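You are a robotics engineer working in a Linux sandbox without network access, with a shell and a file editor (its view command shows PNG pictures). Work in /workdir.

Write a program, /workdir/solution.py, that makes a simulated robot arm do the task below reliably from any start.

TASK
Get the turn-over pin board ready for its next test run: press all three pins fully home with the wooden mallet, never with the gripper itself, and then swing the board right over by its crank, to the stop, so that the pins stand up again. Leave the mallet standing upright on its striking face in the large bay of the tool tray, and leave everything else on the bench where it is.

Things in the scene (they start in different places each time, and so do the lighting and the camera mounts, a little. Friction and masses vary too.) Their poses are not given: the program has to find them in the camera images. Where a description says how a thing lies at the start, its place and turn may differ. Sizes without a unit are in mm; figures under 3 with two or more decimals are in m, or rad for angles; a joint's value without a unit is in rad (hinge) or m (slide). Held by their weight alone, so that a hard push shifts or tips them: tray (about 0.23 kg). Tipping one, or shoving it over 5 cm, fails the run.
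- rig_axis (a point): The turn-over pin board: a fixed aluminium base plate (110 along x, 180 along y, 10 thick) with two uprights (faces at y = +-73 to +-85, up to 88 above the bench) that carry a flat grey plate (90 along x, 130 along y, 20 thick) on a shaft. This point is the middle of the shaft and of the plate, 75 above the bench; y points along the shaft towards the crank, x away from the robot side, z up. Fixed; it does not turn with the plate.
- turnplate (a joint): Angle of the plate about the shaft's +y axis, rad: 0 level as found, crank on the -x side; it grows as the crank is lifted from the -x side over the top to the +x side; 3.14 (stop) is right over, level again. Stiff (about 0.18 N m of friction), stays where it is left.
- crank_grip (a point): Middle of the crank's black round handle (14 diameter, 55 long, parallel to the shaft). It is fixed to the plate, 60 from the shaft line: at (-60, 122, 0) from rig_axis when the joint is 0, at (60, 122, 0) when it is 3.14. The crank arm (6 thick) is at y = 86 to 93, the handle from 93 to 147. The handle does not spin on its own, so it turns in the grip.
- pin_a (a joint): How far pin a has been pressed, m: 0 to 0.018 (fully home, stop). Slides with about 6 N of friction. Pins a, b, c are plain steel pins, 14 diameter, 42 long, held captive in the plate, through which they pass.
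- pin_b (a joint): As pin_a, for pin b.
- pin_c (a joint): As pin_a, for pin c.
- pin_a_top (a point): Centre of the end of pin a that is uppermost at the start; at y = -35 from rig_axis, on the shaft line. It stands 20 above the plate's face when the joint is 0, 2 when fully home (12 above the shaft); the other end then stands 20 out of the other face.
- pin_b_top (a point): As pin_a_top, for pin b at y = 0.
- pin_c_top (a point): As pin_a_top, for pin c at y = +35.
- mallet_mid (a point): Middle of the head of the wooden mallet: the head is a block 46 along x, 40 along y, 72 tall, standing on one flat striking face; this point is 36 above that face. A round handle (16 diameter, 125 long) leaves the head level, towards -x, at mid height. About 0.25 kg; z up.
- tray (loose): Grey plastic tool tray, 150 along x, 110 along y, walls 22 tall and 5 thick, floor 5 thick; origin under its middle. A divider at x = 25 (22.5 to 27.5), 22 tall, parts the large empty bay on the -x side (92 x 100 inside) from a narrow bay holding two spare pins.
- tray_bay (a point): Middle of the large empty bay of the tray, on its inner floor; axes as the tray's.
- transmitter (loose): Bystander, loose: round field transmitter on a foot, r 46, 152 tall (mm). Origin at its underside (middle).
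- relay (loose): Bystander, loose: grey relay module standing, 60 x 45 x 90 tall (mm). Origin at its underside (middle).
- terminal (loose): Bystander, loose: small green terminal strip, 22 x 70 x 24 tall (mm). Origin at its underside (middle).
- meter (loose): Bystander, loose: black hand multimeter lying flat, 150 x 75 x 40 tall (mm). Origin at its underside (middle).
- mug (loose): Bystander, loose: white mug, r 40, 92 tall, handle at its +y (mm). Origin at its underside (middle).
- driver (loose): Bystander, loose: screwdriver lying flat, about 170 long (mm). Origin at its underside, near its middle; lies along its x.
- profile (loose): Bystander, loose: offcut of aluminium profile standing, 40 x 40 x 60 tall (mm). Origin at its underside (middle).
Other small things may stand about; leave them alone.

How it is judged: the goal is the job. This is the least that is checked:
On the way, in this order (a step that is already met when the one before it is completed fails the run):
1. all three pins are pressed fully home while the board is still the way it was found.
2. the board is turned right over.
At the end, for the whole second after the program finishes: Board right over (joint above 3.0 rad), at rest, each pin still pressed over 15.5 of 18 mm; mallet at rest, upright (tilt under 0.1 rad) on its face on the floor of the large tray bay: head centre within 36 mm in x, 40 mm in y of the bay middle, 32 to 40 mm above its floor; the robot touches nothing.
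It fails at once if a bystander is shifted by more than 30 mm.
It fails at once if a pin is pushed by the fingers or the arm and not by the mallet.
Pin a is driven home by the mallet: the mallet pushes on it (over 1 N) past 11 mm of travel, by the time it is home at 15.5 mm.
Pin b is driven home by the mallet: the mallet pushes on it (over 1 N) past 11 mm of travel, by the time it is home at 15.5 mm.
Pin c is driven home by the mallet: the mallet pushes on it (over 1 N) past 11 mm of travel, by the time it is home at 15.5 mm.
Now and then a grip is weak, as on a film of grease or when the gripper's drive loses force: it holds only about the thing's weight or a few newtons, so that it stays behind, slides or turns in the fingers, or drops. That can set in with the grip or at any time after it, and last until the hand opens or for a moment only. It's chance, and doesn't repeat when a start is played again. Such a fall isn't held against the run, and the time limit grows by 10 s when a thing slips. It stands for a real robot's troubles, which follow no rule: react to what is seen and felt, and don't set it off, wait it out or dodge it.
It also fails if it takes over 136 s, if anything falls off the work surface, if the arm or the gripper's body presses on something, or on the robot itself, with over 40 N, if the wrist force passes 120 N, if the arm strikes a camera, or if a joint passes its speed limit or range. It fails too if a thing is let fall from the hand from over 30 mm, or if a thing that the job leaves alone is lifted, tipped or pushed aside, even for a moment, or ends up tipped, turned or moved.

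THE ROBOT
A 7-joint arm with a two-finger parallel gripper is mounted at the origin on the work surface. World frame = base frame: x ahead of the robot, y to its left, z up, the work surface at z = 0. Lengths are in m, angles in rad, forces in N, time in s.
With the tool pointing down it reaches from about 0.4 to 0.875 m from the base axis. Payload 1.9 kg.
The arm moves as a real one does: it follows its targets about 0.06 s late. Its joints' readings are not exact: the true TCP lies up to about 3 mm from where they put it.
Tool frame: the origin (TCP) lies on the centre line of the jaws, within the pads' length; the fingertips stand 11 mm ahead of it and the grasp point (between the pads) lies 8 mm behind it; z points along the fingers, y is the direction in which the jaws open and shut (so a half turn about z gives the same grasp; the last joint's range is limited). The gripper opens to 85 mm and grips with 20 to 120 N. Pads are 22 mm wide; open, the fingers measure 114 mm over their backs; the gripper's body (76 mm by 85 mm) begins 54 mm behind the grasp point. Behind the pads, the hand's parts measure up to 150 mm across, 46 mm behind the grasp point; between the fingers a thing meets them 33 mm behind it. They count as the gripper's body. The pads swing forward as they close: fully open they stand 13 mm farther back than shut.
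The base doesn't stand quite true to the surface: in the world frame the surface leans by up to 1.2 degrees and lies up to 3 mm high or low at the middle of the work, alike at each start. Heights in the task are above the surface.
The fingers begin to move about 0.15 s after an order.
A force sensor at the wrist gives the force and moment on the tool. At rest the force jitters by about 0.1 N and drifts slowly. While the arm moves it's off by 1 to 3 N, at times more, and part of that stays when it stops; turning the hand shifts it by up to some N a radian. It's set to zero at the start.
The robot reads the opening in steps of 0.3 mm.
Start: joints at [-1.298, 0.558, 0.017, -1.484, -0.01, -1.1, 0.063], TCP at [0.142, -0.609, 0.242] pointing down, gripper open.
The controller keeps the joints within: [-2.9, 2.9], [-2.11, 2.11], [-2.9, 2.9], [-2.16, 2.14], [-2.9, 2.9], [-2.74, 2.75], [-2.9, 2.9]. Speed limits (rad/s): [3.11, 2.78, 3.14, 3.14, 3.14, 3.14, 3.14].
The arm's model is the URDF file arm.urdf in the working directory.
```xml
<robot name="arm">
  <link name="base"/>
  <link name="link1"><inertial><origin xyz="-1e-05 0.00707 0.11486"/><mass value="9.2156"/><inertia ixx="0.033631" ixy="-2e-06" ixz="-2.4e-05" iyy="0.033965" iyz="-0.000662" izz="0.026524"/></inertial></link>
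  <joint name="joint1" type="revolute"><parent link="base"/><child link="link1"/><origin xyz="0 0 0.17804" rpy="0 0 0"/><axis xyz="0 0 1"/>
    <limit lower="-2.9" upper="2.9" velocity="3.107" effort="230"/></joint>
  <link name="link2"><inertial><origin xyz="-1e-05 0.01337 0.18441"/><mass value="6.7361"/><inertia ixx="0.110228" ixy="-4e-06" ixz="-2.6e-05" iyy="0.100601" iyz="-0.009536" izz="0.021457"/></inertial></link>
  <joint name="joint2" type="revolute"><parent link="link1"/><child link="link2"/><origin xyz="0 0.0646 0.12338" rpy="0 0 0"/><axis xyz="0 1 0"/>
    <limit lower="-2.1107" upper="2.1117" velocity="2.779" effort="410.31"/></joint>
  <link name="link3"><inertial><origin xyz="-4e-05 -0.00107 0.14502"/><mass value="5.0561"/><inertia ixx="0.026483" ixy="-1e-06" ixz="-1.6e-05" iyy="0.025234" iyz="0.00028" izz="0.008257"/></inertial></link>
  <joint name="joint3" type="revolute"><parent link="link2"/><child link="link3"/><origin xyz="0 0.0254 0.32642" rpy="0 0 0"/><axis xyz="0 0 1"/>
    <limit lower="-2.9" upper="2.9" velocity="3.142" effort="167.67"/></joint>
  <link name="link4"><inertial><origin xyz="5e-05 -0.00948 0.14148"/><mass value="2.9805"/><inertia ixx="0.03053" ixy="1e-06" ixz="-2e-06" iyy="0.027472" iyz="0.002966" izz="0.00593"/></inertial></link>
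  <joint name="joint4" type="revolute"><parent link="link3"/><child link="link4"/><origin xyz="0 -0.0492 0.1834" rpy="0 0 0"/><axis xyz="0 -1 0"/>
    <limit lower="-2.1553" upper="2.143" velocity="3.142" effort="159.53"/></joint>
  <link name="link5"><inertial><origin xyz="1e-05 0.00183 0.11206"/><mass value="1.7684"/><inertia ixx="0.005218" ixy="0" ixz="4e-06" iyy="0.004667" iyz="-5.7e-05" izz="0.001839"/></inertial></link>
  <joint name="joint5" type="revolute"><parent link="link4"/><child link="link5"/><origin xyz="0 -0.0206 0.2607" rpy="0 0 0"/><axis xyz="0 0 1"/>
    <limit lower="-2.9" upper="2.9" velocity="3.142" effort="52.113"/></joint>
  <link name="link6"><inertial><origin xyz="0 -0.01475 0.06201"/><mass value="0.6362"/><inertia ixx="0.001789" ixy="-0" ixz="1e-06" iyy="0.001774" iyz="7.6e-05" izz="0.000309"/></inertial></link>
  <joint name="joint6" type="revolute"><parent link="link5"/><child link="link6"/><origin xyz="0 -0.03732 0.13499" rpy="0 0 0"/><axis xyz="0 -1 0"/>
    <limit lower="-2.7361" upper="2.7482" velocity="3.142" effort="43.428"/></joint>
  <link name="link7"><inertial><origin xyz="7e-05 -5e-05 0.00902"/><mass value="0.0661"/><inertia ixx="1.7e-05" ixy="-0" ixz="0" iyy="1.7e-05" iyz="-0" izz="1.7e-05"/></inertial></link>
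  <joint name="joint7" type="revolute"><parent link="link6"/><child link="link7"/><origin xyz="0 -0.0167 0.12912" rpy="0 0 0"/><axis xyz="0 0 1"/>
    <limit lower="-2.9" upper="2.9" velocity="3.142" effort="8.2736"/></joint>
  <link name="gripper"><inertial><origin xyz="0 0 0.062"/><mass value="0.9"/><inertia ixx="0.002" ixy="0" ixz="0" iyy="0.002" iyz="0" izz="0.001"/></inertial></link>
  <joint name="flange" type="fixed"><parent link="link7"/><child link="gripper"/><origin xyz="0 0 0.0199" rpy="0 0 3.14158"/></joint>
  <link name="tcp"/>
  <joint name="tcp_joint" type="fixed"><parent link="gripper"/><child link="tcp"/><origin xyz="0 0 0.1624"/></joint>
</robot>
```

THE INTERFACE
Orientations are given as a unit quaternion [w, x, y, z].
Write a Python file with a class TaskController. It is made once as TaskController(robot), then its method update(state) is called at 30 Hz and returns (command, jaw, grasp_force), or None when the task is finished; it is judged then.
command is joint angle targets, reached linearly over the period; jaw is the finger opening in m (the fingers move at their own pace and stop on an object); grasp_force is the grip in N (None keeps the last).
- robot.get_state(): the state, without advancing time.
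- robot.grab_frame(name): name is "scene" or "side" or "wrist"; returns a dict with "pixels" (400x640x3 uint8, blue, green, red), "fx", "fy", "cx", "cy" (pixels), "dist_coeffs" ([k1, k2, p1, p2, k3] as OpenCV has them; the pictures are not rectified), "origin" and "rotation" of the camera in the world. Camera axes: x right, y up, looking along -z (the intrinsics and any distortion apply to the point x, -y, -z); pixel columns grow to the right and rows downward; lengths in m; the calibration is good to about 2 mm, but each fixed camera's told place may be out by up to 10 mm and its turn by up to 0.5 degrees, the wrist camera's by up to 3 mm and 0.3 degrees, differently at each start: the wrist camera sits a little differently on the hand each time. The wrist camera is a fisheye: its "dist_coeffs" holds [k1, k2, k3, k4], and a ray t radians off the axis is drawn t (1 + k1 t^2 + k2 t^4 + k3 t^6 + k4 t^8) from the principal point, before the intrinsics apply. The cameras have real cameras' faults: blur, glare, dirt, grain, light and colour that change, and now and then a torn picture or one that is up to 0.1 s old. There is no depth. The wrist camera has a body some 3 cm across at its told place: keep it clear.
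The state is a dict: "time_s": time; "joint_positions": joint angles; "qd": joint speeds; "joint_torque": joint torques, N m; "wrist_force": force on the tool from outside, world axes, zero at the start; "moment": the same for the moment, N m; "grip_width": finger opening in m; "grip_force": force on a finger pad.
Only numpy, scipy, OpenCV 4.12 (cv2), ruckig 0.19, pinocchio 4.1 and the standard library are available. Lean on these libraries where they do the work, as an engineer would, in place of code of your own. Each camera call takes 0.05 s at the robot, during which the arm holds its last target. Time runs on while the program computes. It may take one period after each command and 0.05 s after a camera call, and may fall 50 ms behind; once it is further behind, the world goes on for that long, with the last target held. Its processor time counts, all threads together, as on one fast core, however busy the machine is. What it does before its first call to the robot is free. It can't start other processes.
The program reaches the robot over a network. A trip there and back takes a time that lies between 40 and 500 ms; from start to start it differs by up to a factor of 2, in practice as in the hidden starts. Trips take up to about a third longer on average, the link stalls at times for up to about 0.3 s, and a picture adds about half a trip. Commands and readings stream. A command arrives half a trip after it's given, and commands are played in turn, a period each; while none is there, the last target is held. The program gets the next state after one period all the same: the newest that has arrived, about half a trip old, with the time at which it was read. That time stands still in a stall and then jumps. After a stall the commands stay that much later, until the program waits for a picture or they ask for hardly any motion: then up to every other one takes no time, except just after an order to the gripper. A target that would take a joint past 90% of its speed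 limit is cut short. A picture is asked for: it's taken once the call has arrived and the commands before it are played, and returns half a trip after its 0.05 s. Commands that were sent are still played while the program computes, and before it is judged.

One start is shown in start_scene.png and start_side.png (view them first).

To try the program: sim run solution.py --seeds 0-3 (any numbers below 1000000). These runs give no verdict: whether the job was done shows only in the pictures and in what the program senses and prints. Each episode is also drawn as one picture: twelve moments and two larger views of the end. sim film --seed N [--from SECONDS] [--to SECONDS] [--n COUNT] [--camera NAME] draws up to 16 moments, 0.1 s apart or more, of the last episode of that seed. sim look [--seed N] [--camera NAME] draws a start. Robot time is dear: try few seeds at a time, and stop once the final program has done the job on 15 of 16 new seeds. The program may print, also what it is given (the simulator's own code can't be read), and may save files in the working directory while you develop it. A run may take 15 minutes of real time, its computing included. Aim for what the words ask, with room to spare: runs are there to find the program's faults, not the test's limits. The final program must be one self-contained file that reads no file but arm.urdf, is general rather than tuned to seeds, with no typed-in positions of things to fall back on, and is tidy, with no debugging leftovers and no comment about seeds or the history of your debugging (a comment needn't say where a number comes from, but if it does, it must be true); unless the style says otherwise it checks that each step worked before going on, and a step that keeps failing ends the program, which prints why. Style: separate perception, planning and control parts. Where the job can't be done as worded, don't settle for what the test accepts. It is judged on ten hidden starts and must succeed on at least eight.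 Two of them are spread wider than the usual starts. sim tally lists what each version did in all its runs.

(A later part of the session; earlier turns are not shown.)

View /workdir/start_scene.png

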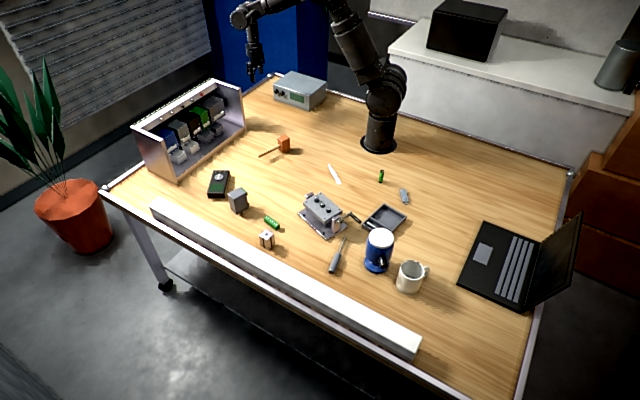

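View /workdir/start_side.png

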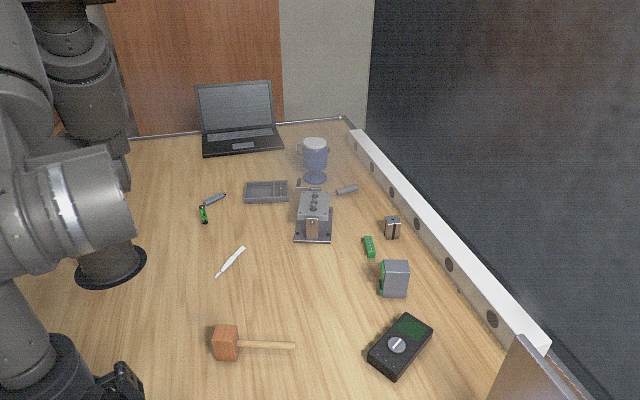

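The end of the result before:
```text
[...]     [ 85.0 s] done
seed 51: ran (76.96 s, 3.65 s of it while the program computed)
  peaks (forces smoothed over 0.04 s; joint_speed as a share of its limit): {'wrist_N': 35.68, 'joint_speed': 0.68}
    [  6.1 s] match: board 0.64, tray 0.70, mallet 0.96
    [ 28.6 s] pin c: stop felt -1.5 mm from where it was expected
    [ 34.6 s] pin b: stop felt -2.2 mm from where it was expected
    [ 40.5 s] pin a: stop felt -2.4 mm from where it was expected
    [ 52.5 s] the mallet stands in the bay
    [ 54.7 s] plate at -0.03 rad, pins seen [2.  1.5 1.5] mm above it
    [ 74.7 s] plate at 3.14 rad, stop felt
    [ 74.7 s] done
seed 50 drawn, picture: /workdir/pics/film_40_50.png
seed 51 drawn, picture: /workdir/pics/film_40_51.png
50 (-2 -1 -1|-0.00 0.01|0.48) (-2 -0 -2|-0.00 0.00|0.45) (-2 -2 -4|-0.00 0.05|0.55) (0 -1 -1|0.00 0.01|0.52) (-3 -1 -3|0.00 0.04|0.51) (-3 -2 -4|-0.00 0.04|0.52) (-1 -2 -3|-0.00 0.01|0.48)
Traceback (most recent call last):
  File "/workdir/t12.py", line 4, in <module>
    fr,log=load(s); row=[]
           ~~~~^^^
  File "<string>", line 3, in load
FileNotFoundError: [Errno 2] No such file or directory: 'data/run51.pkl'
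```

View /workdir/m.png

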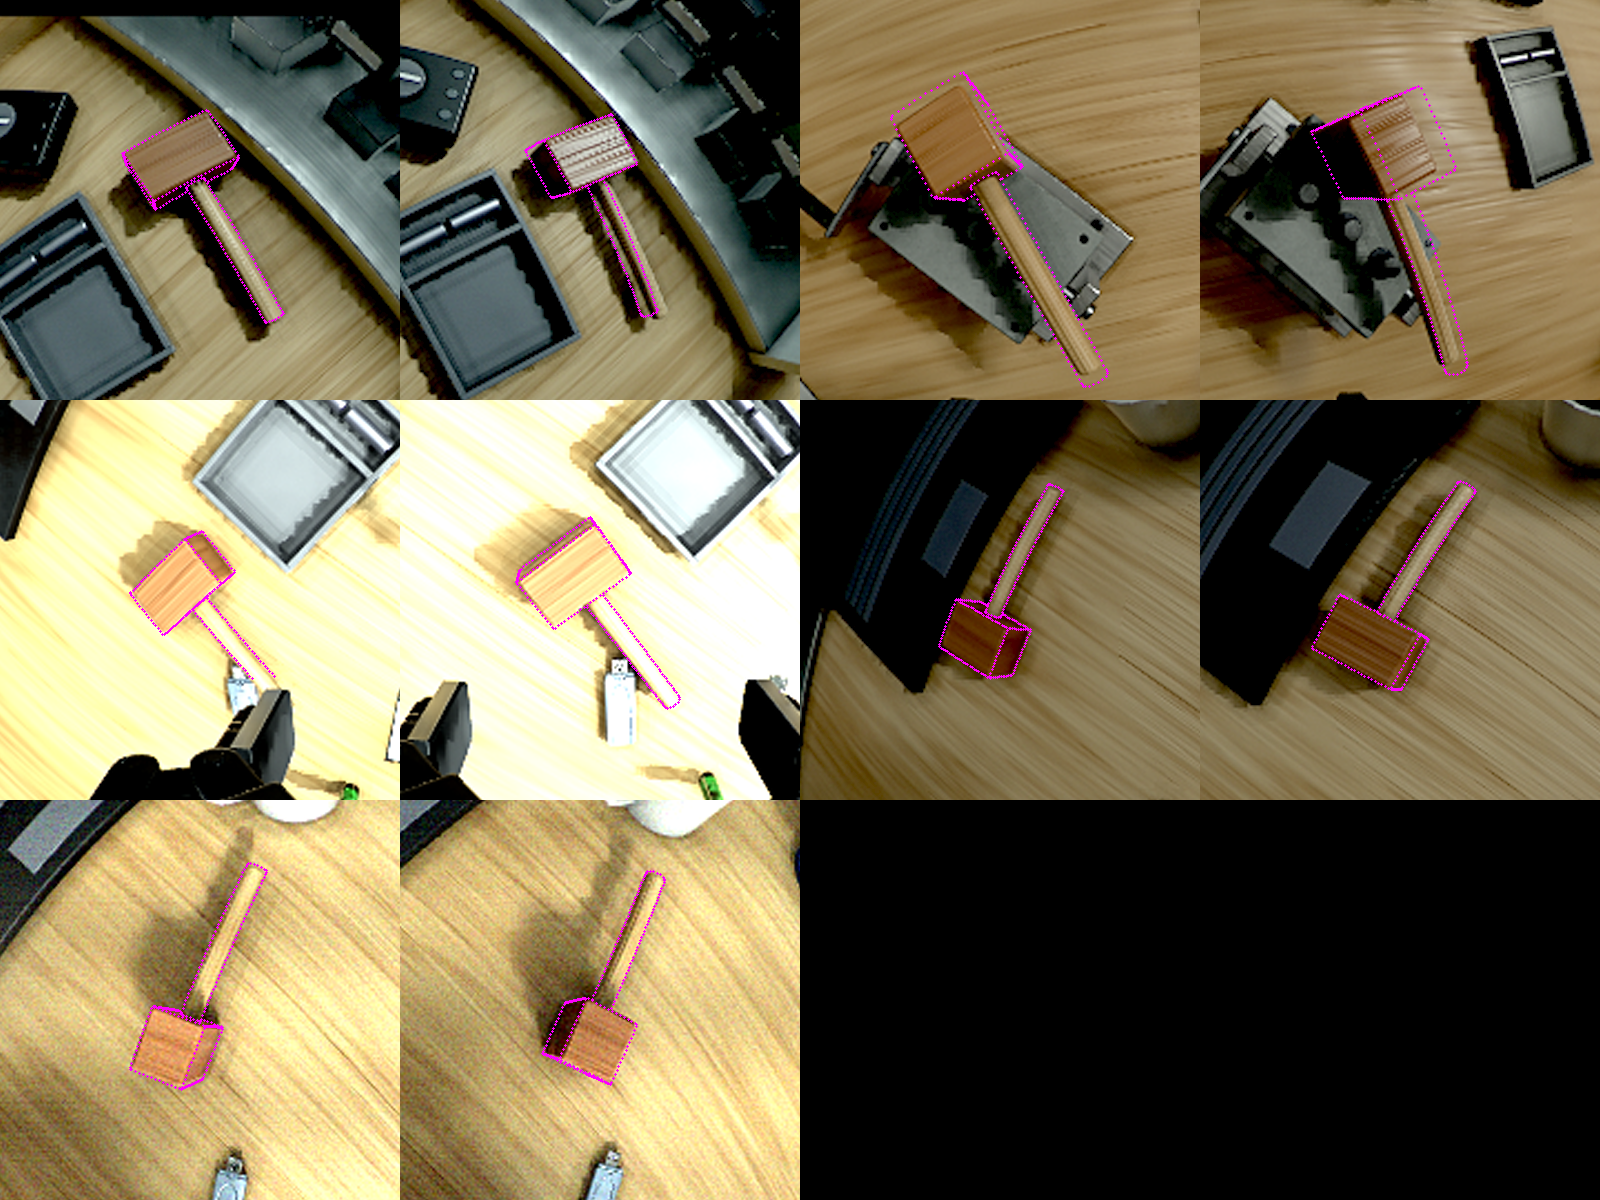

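```bash
cd /workdir && wc -l src/*.py solution.py && cat src/[a-f]*.py | diff - solution.py && cat src/a_head.py src/b_view.py
```

```bash
cd /workdir && cat src/c_models.py
```

```bash
cd /workdir && cat src/d_plan.py src/e_control.py
```

```bash
cd /workdir && cat src/f_task.py
```

```text
    97 src/a_head.py
    91 src/b_view.py
   490 src/c_models.py
   246 src/d_plan.py
   145 src/e_control.py
   425 src/f_task.py
  1494 solution.py
  2988 total
"""Turn-over pin board: press three pins with the mallet, stow the mallet, crank the board over.

The file has four parts: PERCEPTION (edge models fitted to wrist-camera pictures), PLANNING (where
the hand goes), CONTROL (streamed and force-guarded moves) and the TASK sequence that joins them.
Units are m, rad, N and s. Poses are 4 x 4 matrices in the world frame unless named otherwise.
"""
from collections import deque
from dataclasses import dataclass
from itertools import product

import cv2
import numpy as np
import pinocchio as pin
from ruckig import InputParameter, Ruckig, Synchronization, Trajectory
from scipy import fft
from scipy.optimize import least_squares
from scipy.spatial.transform import Rotation

cv2.setNumThreads(1)

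MM = 1e-3
DT = 1 / 30
UP = np.array([0.0, 0.0, 1.0])

# Pin board, in its own frame: origin on the bench, under the middle of the shaft.
SHAFT_Z = 75 * MM
PLATE_TOP = 85 * MM
PIN_Y = (-35 * MM, 0.0, 35 * MM)
PIN_PROUD = 20 * MM
PIN_HOME = 2 * MM
CRANK_RADIUS = 60 * MM
CRANK_HANDLE = 14 * MM
# Mallet: origin in the middle of the head, handle towards -x.
HEAD_SIZE = np.array([46, 40, 72]) * MM
HEAD_HALF = HEAD_SIZE / 2
HANDLE_END = HEAD_HALF[0] + 125 * MM
# Tray: origin under its middle.
TRAY_RIM = 22 * MM
BAY_MIDDLE = np.array([-23.75, 0, 5]) * MM
# The transmitter is the one bystander that reaches up to the wide part of the hand.
TRANSMITTER_RADIUS = 46 * MM
TRANSMITTER_HEIGHT = 152 * MM


class TaskFailure(Exception):
    """A step could not be completed; the message says why."""


def pose(xyz=(0, 0, 0), yaw=0.0, pitch=0.0, roll=0.0):
    out = np.eye(4)
    out[:3, :3] = pin.rpy.rpyToMatrix(float(roll), float(pitch), float(yaw))
    out[:3, 3] = xyz
    return out


def apply(T, points):
    return np.asarray(points) @ T[:3, :3].T + T[:3, 3]


def shifted(T, offset):
    """T moved by an offset given in world axes."""
    return pose(offset) @ T


def yaw_of(T):
    return np.arctan2(T[1, 0], T[0, 0])


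def wrap(angle):
    return (angle + np.pi) % (2 * np.pi) - np.pi


def unit(v):
    return v / (np.linalg.norm(v, axis=-1, keepdims=True) + 1e-12)


def tilt_of(T):
    """Angle between the z axis and the vertical, whichever way up."""
    return np.arccos(min(1.0, abs(T[2, 2])))


def blend(A, B, u):
    """The pose a share u of the way from A to B."""
    out = shifted(A, u * (B[:3, 3] - A[:3, 3]))
    out[:3, :3] = pin.exp3(u * pin.log3(B[:3, :3] @ A[:3, :3].T)) @ A[:3, :3]
    return out


def separation(A, B):
    """Distance and angle between two poses."""
    return np.linalg.norm(A[:3, 3] - B[:3, 3]), np.linalg.norm(pin.log3(B[:3, :3] @ A[:3, :3].T))


def box_corners(size):
    return (np.array(list(np.ndindex(2, 2, 2))) - 0.5) * size


# ======================================================================================
# PERCEPTION
# ======================================================================================

# Picture areas, in pixels, that the hand and the lens rim leave free: open, and holding the mallet.
CLEAR_OPEN = np.array([(110, 3), (530, 3), (590, 90), (605, 200), (585, 300), (520, 300), (478, 252),
                       (445, 250), (412, 226), (388, 228), (390, 288), (282, 288), (280, 228), (255, 228),
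                       (228, 255), (192, 260), (160, 310), (60, 310), (35, 200), (50, 90)], np.int32)
CLEAR_HOLDING = np.array([(110, 3), (530, 3), (600, 218), (372, 218), (372, 286), (300, 286), (300, 218),
                          (40, 218)], np.int32)


class View:
    """One wrist-camera picture with its geometry and the cue images derived from it."""

    def __init__(self, frame, tool=None, clear=CLEAR_OPEN):
        self.tool = tool
        self.origin = np.array(frame["origin"], float)
        self.axes = Rotation.from_quat(frame["rotation"], scalar_first=True).as_matrix() * [1, -1, -1]
        self.focal = np.array([frame["fx"], frame["fy"]])
        self.centre = np.array([frame["cx"], frame["cy"]])
        self.distortion = np.array(frame["dist_coeffs"], float)
        self.pixels = frame["pixels"]
        self.clear = cv2.fillPoly(np.zeros(self.pixels.shape[:2], np.float32), [clear], 1.0)
        self._derive_cues()

    def _derive_cues(self):
        """Colour cues are taken relative to the bench's wood, which cancels exposure and tint."""
        colour = cv2.GaussianBlur(self.pixels.astype(np.float32), (0, 0), 1.0)
        seen = self.clear[::4, ::4] > 0
        floor = 4 + 0.15 * np.median(colour[::4, ::4, 1][seen])
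        blue, green, red = cv2.split(np.log(colour + np.float32(floor)))
        rg, gb = red - green, green - blue
        peak = np.maximum(colour[..., 2], colour[..., 1])
        wood = seen & ((peak < 248) & (rg > 0) & (rg + gb > 0.12))[::4, ::4]
        rg0, gb0 = (np.median(c[::4, ::4][wood]) for c in (rg, gb)) if wood.sum() > 50 else (0.15, 0.35)
        woodness = (rg + gb) / np.float32(rg0 + gb0)
        redness = rg - np.float32(rg0) * np.clip(gb / np.float32(gb0), 0.7, 1.5)
        burnt_out = np.clip((colour[..., 2] - 235) / 12, 0, 1)
        not_wood = np.clip((0.5 - woodness) / 0.25, 0, 1)
        self.foreign = not_wood * (1 - burnt_out)
        self.maybe_foreign = not_wood * (1 - 0.6 * burnt_out)
        lit = np.clip(peak / np.float32(floor) - 1, 0, 1)
        self.redness = np.clip(redness, -0.1, 0.2) * lit
        self.red = np.clip((self.redness + 0.06 * burnt_out * (woodness > 1)) / 0.15, 0, 1)
        self.blue = np.clip((-gb - 0.15) / 0.2, 0, 1)
        grey = cv2.GaussianBlur(self.pixels.astype(np.float32) @ np.float32([0.4, 0.35, 0.25]), (0, 0), 0.7)
        self.cues = cv2.merge([np.log(grey + np.float32(floor)), 0.35 * np.clip(woodness, -0.3, 1.6),
                               1.5 * np.clip(redness, -0.05, 0.3)])
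        self.edges = edge_field(self.cues)

    def project(self, points):
        local = (points - self.origin) @ self.axes
        off_axis = np.hypot(local[..., 0], local[..., 1]) + 1e-12
        t = np.arctan2(off_axis, local[..., 2])
        k, s = self.distortion, t * t
        drawn = t * (1 + s * (k[0] + s * (k[1] + s * (k[2] + s * k[3]))))
        return local[..., :2] * (drawn / off_axis)[..., None] * self.focal + self.centre

    def project_edges(self, points, tangents):
        """Pixel positions and unit normals of edge samples, and how little each is foreshortened."""
        uv = self.project(points)
        along = self.project(points + tangents * MM) - uv
        length = np.linalg.norm(along, axis=-1)
        return uv, unit(along)[..., ::-1] * [-1, 1], length / length.max()


def sample(image, uv):
    """Bilinear samples of an image at an (n, 2) or (n, m, 2) array of pixel positions."""
    grid = uv.astype(np.float32)
    if uv.ndim == 2:
        return cv2.remap(image, grid[None], None, cv2.INTER_LINEAR)[0]
    return cv2.remap(image, grid, None, cv2.INTER_LINEAR)


def edge_field(cues, contrast=0.05):
    """Edge strength, saturating at 1, times (cos, sin) of twice the edge normal's angle."""
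    gx = cv2.Scharr(cues, cv2.CV_32F, 1, 0, scale=1 / 32)
    gy = cv2.Scharr(cues, cv2.CV_32F, 0, 1, scale=1 / 32)
    xx, yy, xy = (cv2.transform(p, np.ones((1, 3), np.float32)) for p in (gx * gx, gy * gy, gx * gy))
    scale = 1 / (xx + yy + contrast ** 2)
    return cv2.merge([(xx - yy) * scale, 2 * xy * scale])


def edge_response(field, uv, normals):
    """How well the picture shows an edge with the given normal at each position: -1 to 1."""
    f = sample(field, uv)
    nx, ny = normals[..., 0], normals[..., 1]
    return f[..., 0] * (nx * nx - ny * ny) + f[..., 1] * 2 * nx * ny
```

```text
class Shape:
    """Edge samples of a thing in its own frame, and the solids that can hide them.

    The length of a sample's tangent is its weight in scores and fits.
    """

    SPACING = 3 * MM

    def __init__(self):
        self.points, self.tangents = np.zeros((0, 3)), np.zeros((0, 3))
        self.boxes, self.rods = [], []

    def _add(self, points, tangents):
        self.points = np.vstack([self.points, points])
        self.tangents = np.vstack([self.tangents, np.broadcast_to(tangents, points.shape)])

    def _along(self, a, b):
        n = max(1, round(np.linalg.norm(b - a) / self.SPACING))
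        return a + np.outer((np.arange(n) + 0.5) / n, b - a)

    def rectangle(self, T, half):
        corners = apply(T, np.array([(1, 1, 0), (-1, 1, 0), (-1, -1, 0), (1, -1, 0)]) * [half[0], half[1], 0])
        for a, b in zip(corners, np.roll(corners, 1, axis=0)):
            self._add(self._along(a, b), unit(b - a))
        return corners

    def ring(self, T, radius):
        t = np.linspace(0, 2 * np.pi, max(8, round(2 * np.pi * radius / self.SPACING)), endpoint=False)
        self._add(apply(T, radius * np.c_[np.cos(t), np.sin(t), 0 * t]),
                  np.c_[-np.sin(t), np.cos(t), 0 * t] @ T[:3, :3].T)

    def box(self, T, size, edges=True, solid=True):
        half = np.asarray(size) / 2
        if solid:
            self.boxes.append((np.linalg.inv(T), half))
        if edges:
            top, bottom = (self.rectangle(T @ pose(s * half[2] * UP), half) for s in (1, -1))
            for a, b in zip(top, bottom):
                self._add(self._along(a, b), unit(b - a))

    def rod(self, T, radius, length, weight=1.0):
        """Cylinder along z of T, centred on it; weight is that of its two flanks."""
        self.rods.append((T, radius, length / 2, weight))
        for s in (1, -1):
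            self.ring(T @ pose(s * length / 2 * UP), radius)

    def outline(self, eye):
        """Points and tangents of the edges that can be seen from eye."""
        points, tangents = [self.points], [self.tangents]
        for T, radius, half, weight in self.rods:
            axis = T[:3, 2]
            side = radius * unit(np.cross(axis, eye - T[:3, 3]))
            spine = self._along(T[:3, 3] - half * axis, T[:3, 3] + half * axis)
            points += [spine + side, spine - side]
            tangents += [np.broadcast_to(weight * axis, spine.shape)] * 2
        points, tangents = np.vstack(points), np.vstack(tangents)
        seen = ~self.hides(points, eye)
        return points[seen], tangents[seen]

    def hides(self, points, eye, skin=0.3 * MM):
        """For each point, whether the line from it to the eye passes through a solid."""
        hidden = np.zeros(len(points), bool)
        for inverse, half in self.boxes:
            p = apply(inverse, points)
            d = apply(inverse, eye) - p + 1e-12
            a, b = (skin - half - p) / d, (half - skin - p) / d
            hidden |= np.maximum(np.minimum(a, b).max(1), 0) < np.maximum(a, b).min(1)
        for T, radius, half, _ in self.rods:
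            p = (points - T[:3, 3]) @ T[:3, :3]
            d = (eye - points) @ T[:3, :3] + 1e-12
            a, b = (skin - half - p[:, 2]) / d[:, 2], (half - skin - p[:, 2]) / d[:, 2]
            first, last = np.maximum(np.minimum(a, b), 0), np.maximum(a, b)
            nearest = np.clip(-(p * d)[:, :2].sum(1) / (d * d)[:, :2].sum(1), first, last)
            hidden |= (first < last) & (np.hypot(*(p + nearest[:, None] * d)[:, :2].T) < radius - skin)
        return hidden


def rig_shape(angle=0.0):
    """The pin board with its plate at an angle. The pins are left out: their height is not known."""
    shape = Shape()
    shape.box(pose(5 * MM * UP), np.array([110, 180, 10]) * MM)
    for y in (-79 * MM, 79 * MM):
        shape.box(pose((0, y, 49 * MM)), np.array([34, 12, 78]) * MM)
    plate = pose(SHAFT_Z * UP, pitch=angle)
    shape.box(plate, np.array([90, 130, 20]) * MM)
    face = plate @ pose(roll=np.pi * (angle > np.pi / 2)) @ pose(10 * MM * UP)
    for y in PIN_Y:
        shape.ring(face @ pose((0, y, 0)), 11 * MM)
    for x in (-37 * MM, 37 * MM):
        for y in (-57 * MM, 57 * MM):
            shape.ring(face @ pose((x, y, 0)), 3 * MM)
    shape.rod(plate @ pose((-CRANK_RADIUS, 120 * MM, 0), roll=np.pi / 2), 7 * MM, 54 * MM)
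    return shape


def tray_shape():
    shape = Shape()
    shape.box(pose(TRAY_RIM / 2 * UP), np.array([150, 110, 22]) * MM, solid=False)
    shape.box(pose(TRAY_RIM / 2 * UP), np.array([150, 110, 22]) * MM - 2 * MM * UP, edges=False)
    shape.rectangle(pose((BAY_MIDDLE[0], 0, TRAY_RIM)), (46.25 * MM, 50 * MM))
    shape.rectangle(pose((48.75 * MM, 0, TRAY_RIM)), (21.25 * MM, 50 * MM))
    return shape


def mallet_shape(handle_weight=1.0):
    shape = Shape()
    shape.box(pose(), HEAD_SIZE)
    shape.rod(pose((-(HEAD_HALF[0] + HANDLE_END) / 2, 0, 0), pitch=np.pi / 2), 8 * MM, HANDLE_END - HEAD_HALF[0],
              handle_weight)
    return shape


def visible_edges(shape, T, view):
    """World points and tangents of the shape's edges that this view shows."""
    points, tangents = shape.outline(apply(np.linalg.inv(T), view.origin))
    points, tangents = apply(T, points), tangents @ T[:3, :3].T
    seen = sample(view.clear, view.project(points)) > 0.5
    return points[seen], tangents[seen]


def edge_score(shape, T, views):
    """Mean edge response along the shape's outline, marked down if little of it is in sight."""
    total = count = 0
    for view in views:
        points, tangents = visible_edges(shape, T, view)
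        if len(points):
            uv, normals, weights = view.project_edges(points, tangents)
            total += edge_response(view.edges, uv, normals) @ weights
            count += weights.sum()
    return total / max(count, 0.25 * len(shape.points) * len(views))


def match_edges(view, points, tangents, reach):
    """For each edge sample, the strongest picture edge within reach pixels along its normal."""
    uv, normals, weights = view.project_edges(points, tangents)
    steps = np.arange(-reach - 0.5, reach + 0.6, 0.5)
    profile = sample(view.cues, uv[:, None] + steps[:, None] * normals[:, None])
    slope = np.linalg.norm(profile[:, 2:] - profile[:, :-2], axis=2)
    steps = steps[1:-1]
    best = np.argmax(np.sqrt(slope) * np.exp(-0.5 * (steps / reach) ** 2), axis=1)
    strength = slope[np.arange(len(best)), best]
    return uv + steps[best, None] * normals, normals, np.sqrt(weights) * strength / np.hypot(strength, 0.06)


def fit_pose(shape, T, views, spread, reaches=(6, 4, 2.5, 2)):
    """Pull a pose onto the picture edges.

    spread holds the expected error of T along, then about, the world's axes; 0 pins that freedom.
    """
    spread = np.asarray(spread, float)
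    free = spread > 0

    def placed(x):
        delta = np.zeros(6)
        delta[free] = x * spread[free]
        out = shifted(T, delta[:3])
        out[:3, :3] = pin.exp3(delta[3:]) @ T[:3, :3]
        return out

    def residuals(x, matches, scale):
        moved, out = placed(x), [x]
        for view, local, target, normals, weight in matches:
            miss = ((view.project(apply(moved, local)) - target) * normals).sum(1) / scale
            out.append(0.5 * weight * np.sign(miss) * np.sqrt(np.log1p(miss ** 2)))
        return np.concatenate(out)

    x = np.zeros(free.sum())
    for reach in reaches:
        matches = []
        for view in views:
            points, tangents = visible_edges(shape, placed(x), view)
            if len(points):
                local = apply(np.linalg.inv(placed(x)), points)
                matches.append((view, local, *match_edges(view, points, tangents, reach)))
        x = least_squares(residuals, x, args=(matches, reach / 3), max_nfev=5).x
    return placed(x)


class PlanView:
    """The pictures merged into a map seen from straight above, true to scale at one height."""

    CELL = 3 * MM
    CORNER = np.array([0.15, -0.75])
    CELLS = (260, 500)
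    REACH = (0.33, 0.92)

    def __init__(self, views, height):
        cells = np.stack(np.meshgrid(*map(np.arange, self.CELLS), indexing="ij"), -1)
        self.xy = self.CORNER + cells * self.CELL
        points = np.dstack([self.xy, np.full(self.CELLS, height)])
        total, weights = 0, 1e-9
        for view in views:
            uv = view.project(points)
            steepness = (view.origin[2] - height) / np.linalg.norm(points - view.origin, axis=2)
            weight = (sample(view.clear, uv) * steepness ** 24).astype(np.float32)[..., None]
            layers = np.dstack([edge_field(sample(view.cues, uv), 0.08), sample(view.foreign, uv),
                                sample(view.red, uv), sample(view.blue, uv)])
            total, weights = total + weight * layers, weights + weight
        self.layers = cv2.GaussianBlur((total / weights).astype(np.float32), (0, 0), 1.0)

    def search(self, shape, height, areas, yaws, count):
        """Best (x, y, yaw) matches of the shape's edges near a height and of its coloured areas.

        areas lists (layer, weight, inside), where inside(x, y) picks cells in the shape's frame.
        """
        points, tangents = shape.outline(10 * UP)
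        level = (np.abs(points[:, 2] - height) < 11 * MM) & (np.abs(tangents[:, 2]) < 0.5)
        points, tangents = points[level], tangents[level]
        n = int(np.hypot(*points[:, :2].T).max() / self.CELL) + 7
        grid = np.stack(np.meshgrid(*[np.arange(-n, n + 1) * self.CELL] * 2, indexing="ij"), -1)
        padded = cv2.copyMakeBorder(self.layers, n, n, n, n, cv2.BORDER_CONSTANT)
        size = tuple(cv2.getOptimalDFTSize(s) for s in padded.shape[:2])
        used = [0, 1] + sorted({layer for layer, _, _ in areas})
        spectrum = fft.rfft2(np.moveaxis(padded, 2, 0)[used], size)
        best, best_yaw = np.full(self.CELLS, -np.inf), np.zeros(self.CELLS)
        for yaw in yaws:
            turn = pose(yaw=yaw)[:2, :2]
            template = np.zeros((4, 2 * n + 1, 2 * n + 1), np.float32)
            row, col = (np.rint(points[:, :2] @ turn.T / self.CELL).astype(int) + n).T
            along = (tangents[:, :2] @ turn.T) @ [1, 1j]
            np.add.at(template[0], (row, col), (along ** 2).real / len(points))
            np.add.at(template[1], (row, col), -(along ** 2).imag / len(points))
            for layer, weight, inside in areas:
                mask = inside(*np.moveaxis(grid @ turn, 2, 0))
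                template[layer] += weight * mask / mask.sum()
            overlap = (spectrum * fft.rfft2(template[used], size).conj()).sum(0)
            score = fft.irfft2(overlap, size)[:self.CELLS[0], :self.CELLS[1]]
            best_yaw[score > best] = yaw
            best = np.maximum(best, score)
        return [(*self.xy[cell], best_yaw[cell]) for cell in self.peaks(best, count, 25 * MM)]

    def peaks(self, score, count, apart):
        """Cells of the highest scores within the arm's reach."""
        radius = np.linalg.norm(self.xy, axis=2)
        score = np.where((radius > self.REACH[0]) & (radius < self.REACH[1]), score, -np.inf)
        cells = []
        for _ in range(count):
            cells.append(np.unravel_index(score.argmax(), score.shape))
            score[np.linalg.norm(self.xy - self.xy[cells[-1]], axis=2) < apart] = -np.inf
        return cells


def within(half_x, half_y, x0=0.0, y0=0.0):
    return lambda x, y: (np.abs(x - x0) < half_x * MM) & (np.abs(y - y0) < half_y * MM)


def around(half_x, half_y, width):
    return lambda x, y: within(half_x + width, half_y + width)(x, y) & ~within(half_x, half_y)(x, y)


FOREIGN, RED, BLUE = 2, 3, 4
ON_BENCH = (15 * MM, 15 * MM, 4 * MM, 0, 0, 0.1)
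LOOSE = np.array([15 * MM, 15 * MM, 15 * MM, 0.2, 0.2, 0.2])
RIG, TRAY, MALLET = rig_shape(), tray_shape(), mallet_shape()
CLOSE_MALLET = mallet_shape(handle_weight=0.35)     # from close by, the handle's grain passes for its flanks


def facing(views, T, count=1):
    """The views that look most steeply down on a thing and show it."""
    def merit(view):
        return unit(view.origin - T[:3, 3])[2] + sample(view.clear, view.project(T[None, :3, 3]))[0]
    return sorted(views, key=merit, reverse=True)[:count]


def best_fit(shape, guesses, views):
    """Fit each guess in the views that show it best; returns the winning pose and its edge score."""
    fits = []
    for T in guesses:
        near = facing(views, T, 2)
        T = fit_pose(shape, T, near, ON_BENCH, (4, 2.5, 1.5))
        fits.append((T, edge_score(shape, T, near)))
    return max(fits, key=lambda fit: fit[1])


def find_rig(views):
    areas = [(FOREIGN, 0.2, within(42, 62)), (FOREIGN, 0.1, within(5, 24, -CRANK_RADIUS, 0.12)),
             (FOREIGN, -0.15, around(80, 110, 12))]
    found = PlanView(views, PLATE_TOP).search(RIG, PLATE_TOP, areas, np.radians(np.arange(-84, 85, 6)), 4)
    return best_fit(RIG, [pose((x, y, 0), yaw) for x, y, yaw in found], views)


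def find_tray(views, rig):
    areas = [(FOREIGN, 0.35, within(72, 52)), (FOREIGN, -0.2, around(80, 60, 10))]
    found = PlanView(views, TRAY_RIM).search(TRAY, TRAY_RIM, areas, np.radians(np.arange(0, 360, 6)), 4)
    found = [f for f in found if np.hypot(*(rig[:2, 3] - f[:2])) > 0.09]
    return best_fit(TRAY, [pose((x, y, 0), yaw + flip) for x, y, yaw in found for flip in (0, np.pi)], views)


def refit_tray(tray, views):
    """The tray's pose after something may have knocked it."""
    near = facing(views, tray, 2)
    moved = fit_pose(TRAY, tray, near, (20 * MM, 20 * MM, 0, 0, 0, 0.2), (14, 9, 5, 3, 2))
    return moved if edge_score(TRAY, moved, near) > max(0.55, edge_score(TRAY, tray, near) + 0.1) else tray


def head_redness(T, view):
    """How much redder the head's outline is inside than just outside."""
    corners = view.project(apply(T, box_corners(HEAD_SIZE)))
    hull = cv2.convexHull(corners.astype(np.float32))[:, 0]
    middle = hull.mean(0)
    rim = np.linspace(hull, np.roll(hull, 1, axis=0), 6, endpoint=False).reshape(-1, 2) - middle
    inside, outside = (sample(view.red, middle + np.multiply.outer(k, rim)).mean()
                       for k in ([0.3, 0.6, 0.85], [1.15, 1.3]))
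    return inside - outside


def mallet_score(T, views):
    """Edges and colour, marked down for a pose that sinks into the bench."""
    sunk = max(0.0, -apply(T, box_corners(HEAD_SIZE))[:, 2].min() - 8 * MM)
    return edge_score(MALLET, T, views) + 0.4 * np.mean([head_redness(T, view) for view in views]) - 20 * sunk


def red_spots(views, count):
    """Bench positions of the most head-like red patches."""
    plan = PlanView(views, 50 * MM)
    red = plan.layers[..., RED]
    blob = cv2.GaussianBlur(red, (0, 0), 4) - cv2.GaussianBlur(red, (0, 0), 14)
    return [plan.xy[cell] for cell in plan.peaks(blob, count, 35 * MM)]


def mallet_guesses(view, centre, rest, slack, count):
    """The best few (score, pose) over headings and shifts up to slack, for a mallet that lies as rest."""
    scale = view.focal[0] / np.linalg.norm(centre - view.origin)
    field = cv2.GaussianBlur(view.edges, (0, 0), 0.12 * slack * scale)
    steps = np.linspace(-slack, slack, 9)
    shifts = np.array([(x, y, 0) for x in steps for y in steps])
    pixel_shifts = view.project(centre + shifts) - view.project(centre)
    scored = []
    for yaw in np.radians(np.arange(0, 360, 5)):
        T = pose(centre, yaw) @ rest
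        points, tangents = visible_edges(MALLET, T, view)
        if len(points) > 30:
            uv, normals, weights = view.project_edges(points, tangents)
            scores = edge_response(field, uv + pixel_shifts[:, None], normals) @ weights / weights.sum()
            scored.append((scores.max(), yaw, shifted(T, shifts[scores.argmax()])))
    picked = []
    for score, yaw, T in sorted(scored, key=lambda entry: -entry[0]):
        if len(picked) < count and all(abs(wrap(yaw - other)) > 0.3 for _, other, _ in picked):
            picked.append((score, yaw, T))
    return [(score + 0.4 * head_redness(T, view), T) for score, _, T in picked]


def fit_mallet(views, centre, rests=(pose(),), spread=ON_BENCH):
    """The best mallet pose near centre, and its score, over the given ways of lying."""
    near = facing(views, pose(centre), 2)

    def best(starts):
        fits = [fit_pose(MALLET, T, near, spread, (4, 2.5, 1.5)) for T in starts]
        return max(((T, mallet_score(T, near)) for T in fits), key=lambda fit: fit[1])

    guesses = [guess for rest in rests for guess in mallet_guesses(near[0], centre, rest, 18 * MM, 3)]
    if not guesses:
        return pose(centre), 0.0
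    T, _ = best(T for _, T in sorted(guesses, key=lambda guess: -guess[0])[:10])
    turned = [pose(T[:3, 3], yaw) @ pose(-T[:3, 3]) @ T for yaw in (0, -0.05, 0.05)]
    return best(turned + [shifted(T, dz * UP) for dz in (-spread[2], spread[2]) if len(rests) > 1])


def find_mallet(views):
    """The mallet standing on the bench."""
    return max((fit_mallet(views, np.r_[xy, HEAD_HALF[2]]) for xy in red_spots(views, 4)), key=lambda fit: fit[1])


def find_fallen_mallet(views, near, radius):
    """The mallet lying any way within a radius of a place, on the bench or on top of something."""
    rests = [pose(pitch=pitch, roll=roll) for pitch in (0, -0.3, 0.3) for roll in (0, np.pi / 2)]
    rests += [pose(roll=0.7), pose(roll=-0.7), pose(pitch=np.pi / 2)]
    across = np.arange(-radius, radius, 7 * MM)
    points = np.stack(np.meshgrid(across + near[0], across + near[1], np.arange(20, 141, 12) * MM), -1)
    points = points.reshape(len(across), -1, 3)
    total, weights = 0, 0.2
    for view in views:
        blob = cv2.GaussianBlur(view.redness, (0, 0), 5) - cv2.blur(np.maximum(view.redness, 0), (90, 90))
        uv = view.project(points)
        weight = sample(view.clear, uv) * unit(view.origin - points)[..., 2] ** 4
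        total, weights = total + weight * sample(blob, uv), weights + weight
    points, redness = points.reshape(-1, 3), (total / weights).ravel()
    best = (pose(), 0.0)
    for _ in range(4):
        centre = points[redness.argmax()]
        redness[np.linalg.norm(points[:, :2] - centre[:2], axis=1) < 45 * MM] = -1
        best = max(best, fit_mallet(views, centre, rests, LOOSE), key=lambda fit: fit[1])
        if best[1] > 0.65:
            break
    return best


def mallet_in_hand(view, expected):
    """Pose of the mallet between the pads, where it may have slid or turned, and its edge score."""
    tool = view.tool
    field = cv2.GaussianBlur(view.edges, (0, 0), 2.5)
    in_tool = np.linalg.inv(tool) @ expected
    slides = np.array(list(product((-8, -4, 0, 4, 8), [0], range(-12, 41, 4)))) * MM @ tool[:3, :3].T
    scored = []
    for turn, skew in product(np.arange(-0.9, 0.91, 0.1), (-0.04, 0, 0.04)):
        T = tool @ pose(yaw=skew, pitch=turn) @ in_tool
        points, tangents = visible_edges(CLOSE_MALLET, T, view)
        if len(points) > 20:
            _, normals, weights = view.project_edges(points, tangents)
            responses = edge_response(field, view.project(points + slides[:, None]), normals)
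            scores = responses @ weights / max(weights.sum(), 50) - 0.1 * abs(turn)
            scored.append((scores.max(), shifted(T, slides[scores.argmax()])))
    guesses = [expected] + [T for _, T in sorted(scored, key=lambda entry: -entry[0])[:3]]
    fits = [fit_pose(MALLET, T, [view], LOOSE / 3, (6, 4, 2.5, 2)) for T in guesses]
    best = max(fits, key=lambda T: edge_score(CLOSE_MALLET, T, [view]) - np.dot(separation(T, expected), (3, 0.2)))
    if separation(best, expected)[1] < 0.13:    # too small a turn to tell from the fit's noise
        level = pose(best[:3, 3], wrap(yaw_of(best) - yaw_of(expected)))
        level[:3, :3] = level[:3, :3] @ expected[:3, :3]
        best = fit_pose(MALLET, level, [view], (5 * MM, 5 * MM, 5 * MM, 0, 0, 0.03), (4, 2.5, 2))
    return best, edge_score(MALLET, best, [view])


def find_transmitter(views):
    """Bench position of the blue transmitter, or None if it is not in sight."""
    shape = Shape()
    shape.rod(pose(104 * MM * UP), 43 * MM, 84 * MM)
    plan = PlanView(views, 70 * MM)
    blue = cv2.GaussianBlur(plan.layers[..., BLUE], (0, 0), 8)
    steps = np.arange(-40, 41, 8) * MM
    best = (None, 0.25)
    for cell in plan.peaks(blue, 3, 0.12):
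        if blue[cell] > 0.03:
            guesses = [pose((*(plan.xy[cell] + shift), 0)) for shift in product(steps, steps)]
            near = facing(views, guesses[len(guesses) // 2], 2)
            T = max(guesses, key=lambda guess: edge_score(shape, guess, near))
            T = fit_pose(shape, T, near, (10 * MM, 10 * MM, 0, 0, 0, 0))
            best = max(best, (T[:2, 3], edge_score(shape, T, near)), key=lambda fit: fit[1])
    return best[0]


def plate_angle(rig, view):
    """Angle of the plate, from a slanting view, and the edge score of the board at that angle."""
    def refit(angle, start):
        shape = rig_shape(angle)
        T = fit_pose(shape, start, [view], (*ON_BENCH[:3], 0, 0, 0.01), (5, 3, 1.5))
        return edge_score(shape, T, [view]), angle, T

    def best(fits):
        return max(fits, key=lambda fit: fit[0])

    _, _, rig = best(refit(angle, rig) for angle in np.linspace(0, np.pi, 5))
    sweep = sorted(np.linspace(0, np.pi, 41), key=lambda angle: -edge_score(rig_shape(angle), rig, [view]))
    _, angle, rig = best(refit(angle, rig) for angle in (0, np.pi, *sweep[:3]))
    score, angle, _ = best(refit(angle + step, rig) for step in np.linspace(-0.075, 0.075, 7))
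    return angle, score


def pin_heights(rig, view):
    """How far each pin stands above the level plate, from a slanting view."""
    rig = fit_pose(RIG, rig, [view], ON_BENCH)
    top = Shape()
    top.ring(pose(), 7 * MM)
    heights = np.arange(1, 22, 0.5) * MM
    return np.array([max(heights, key=lambda h: edge_score(top, rig @ pose((0, y, PLATE_TOP + h)), [view]))
                     for y in PIN_Y])


class Clutter:
    """Rates points by how likely they are to run into something on the bench."""

    def __init__(self, views, rig, tray, transmitter):
        known = [apply(tray @ pose(11 * MM * UP), box_corners(np.array([158, 118, 26]) * MM)),
                 apply(rig @ pose(45 * MM * UP), box_corners(np.array([118, 188, 94]) * MM))]
        self.masks = []
        for view in views:
            mask = view.maybe_foreign.copy()
            for corners in known:
                cv2.fillConvexPoly(mask, cv2.convexHull(np.rint(view.project(corners)).astype(np.int32)), 0.0)
            self.masks.append((view, cv2.blur(cv2.dilate(mask, np.ones((5, 5), np.uint8)), (5, 5))))
        self.posts = [] if transmitter is None else [(transmitter, TRANSMITTER_RADIUS, TRANSMITTER_HEIGHT)]

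    def occupancy(self, points):
        """Near 1 where every view shows something other than wood, so that a thing may be there."""
        least, total, count = np.ones(len(points)), 0, 0
        for view, mask in self.masks:
            uv = view.project(points)
            seen, value = sample(view.clear, uv) > 0.5, sample(mask, uv)
            least = np.where(seen, np.minimum(least, value), least)
            total, count = total + seen * value, count + seen
        return np.where(count > 0, 0.7 * least + 0.3 * (total / np.maximum(count, 1)) ** 2, 0.15)

    def risk(self, points, posts=(), margin=20 * MM):
        """Mean occupancy, plus how deep the points come into the margin round each (xy, radius, height)."""
        risk = np.mean(self.occupancy(points) * np.where(points[:, 2] < 0.11, 1, 0.3)) + 5 * (points[:, 2].min() < 4 * MM)
        for xy, radius, height in [*self.posts, *posts]:
            gap = np.maximum(np.linalg.norm(points[:, :2] - xy, axis=1) - radius, points[:, 2] - height).min()
            risk += max(0.0, 1 - gap / margin) ** 2
        return risk
```

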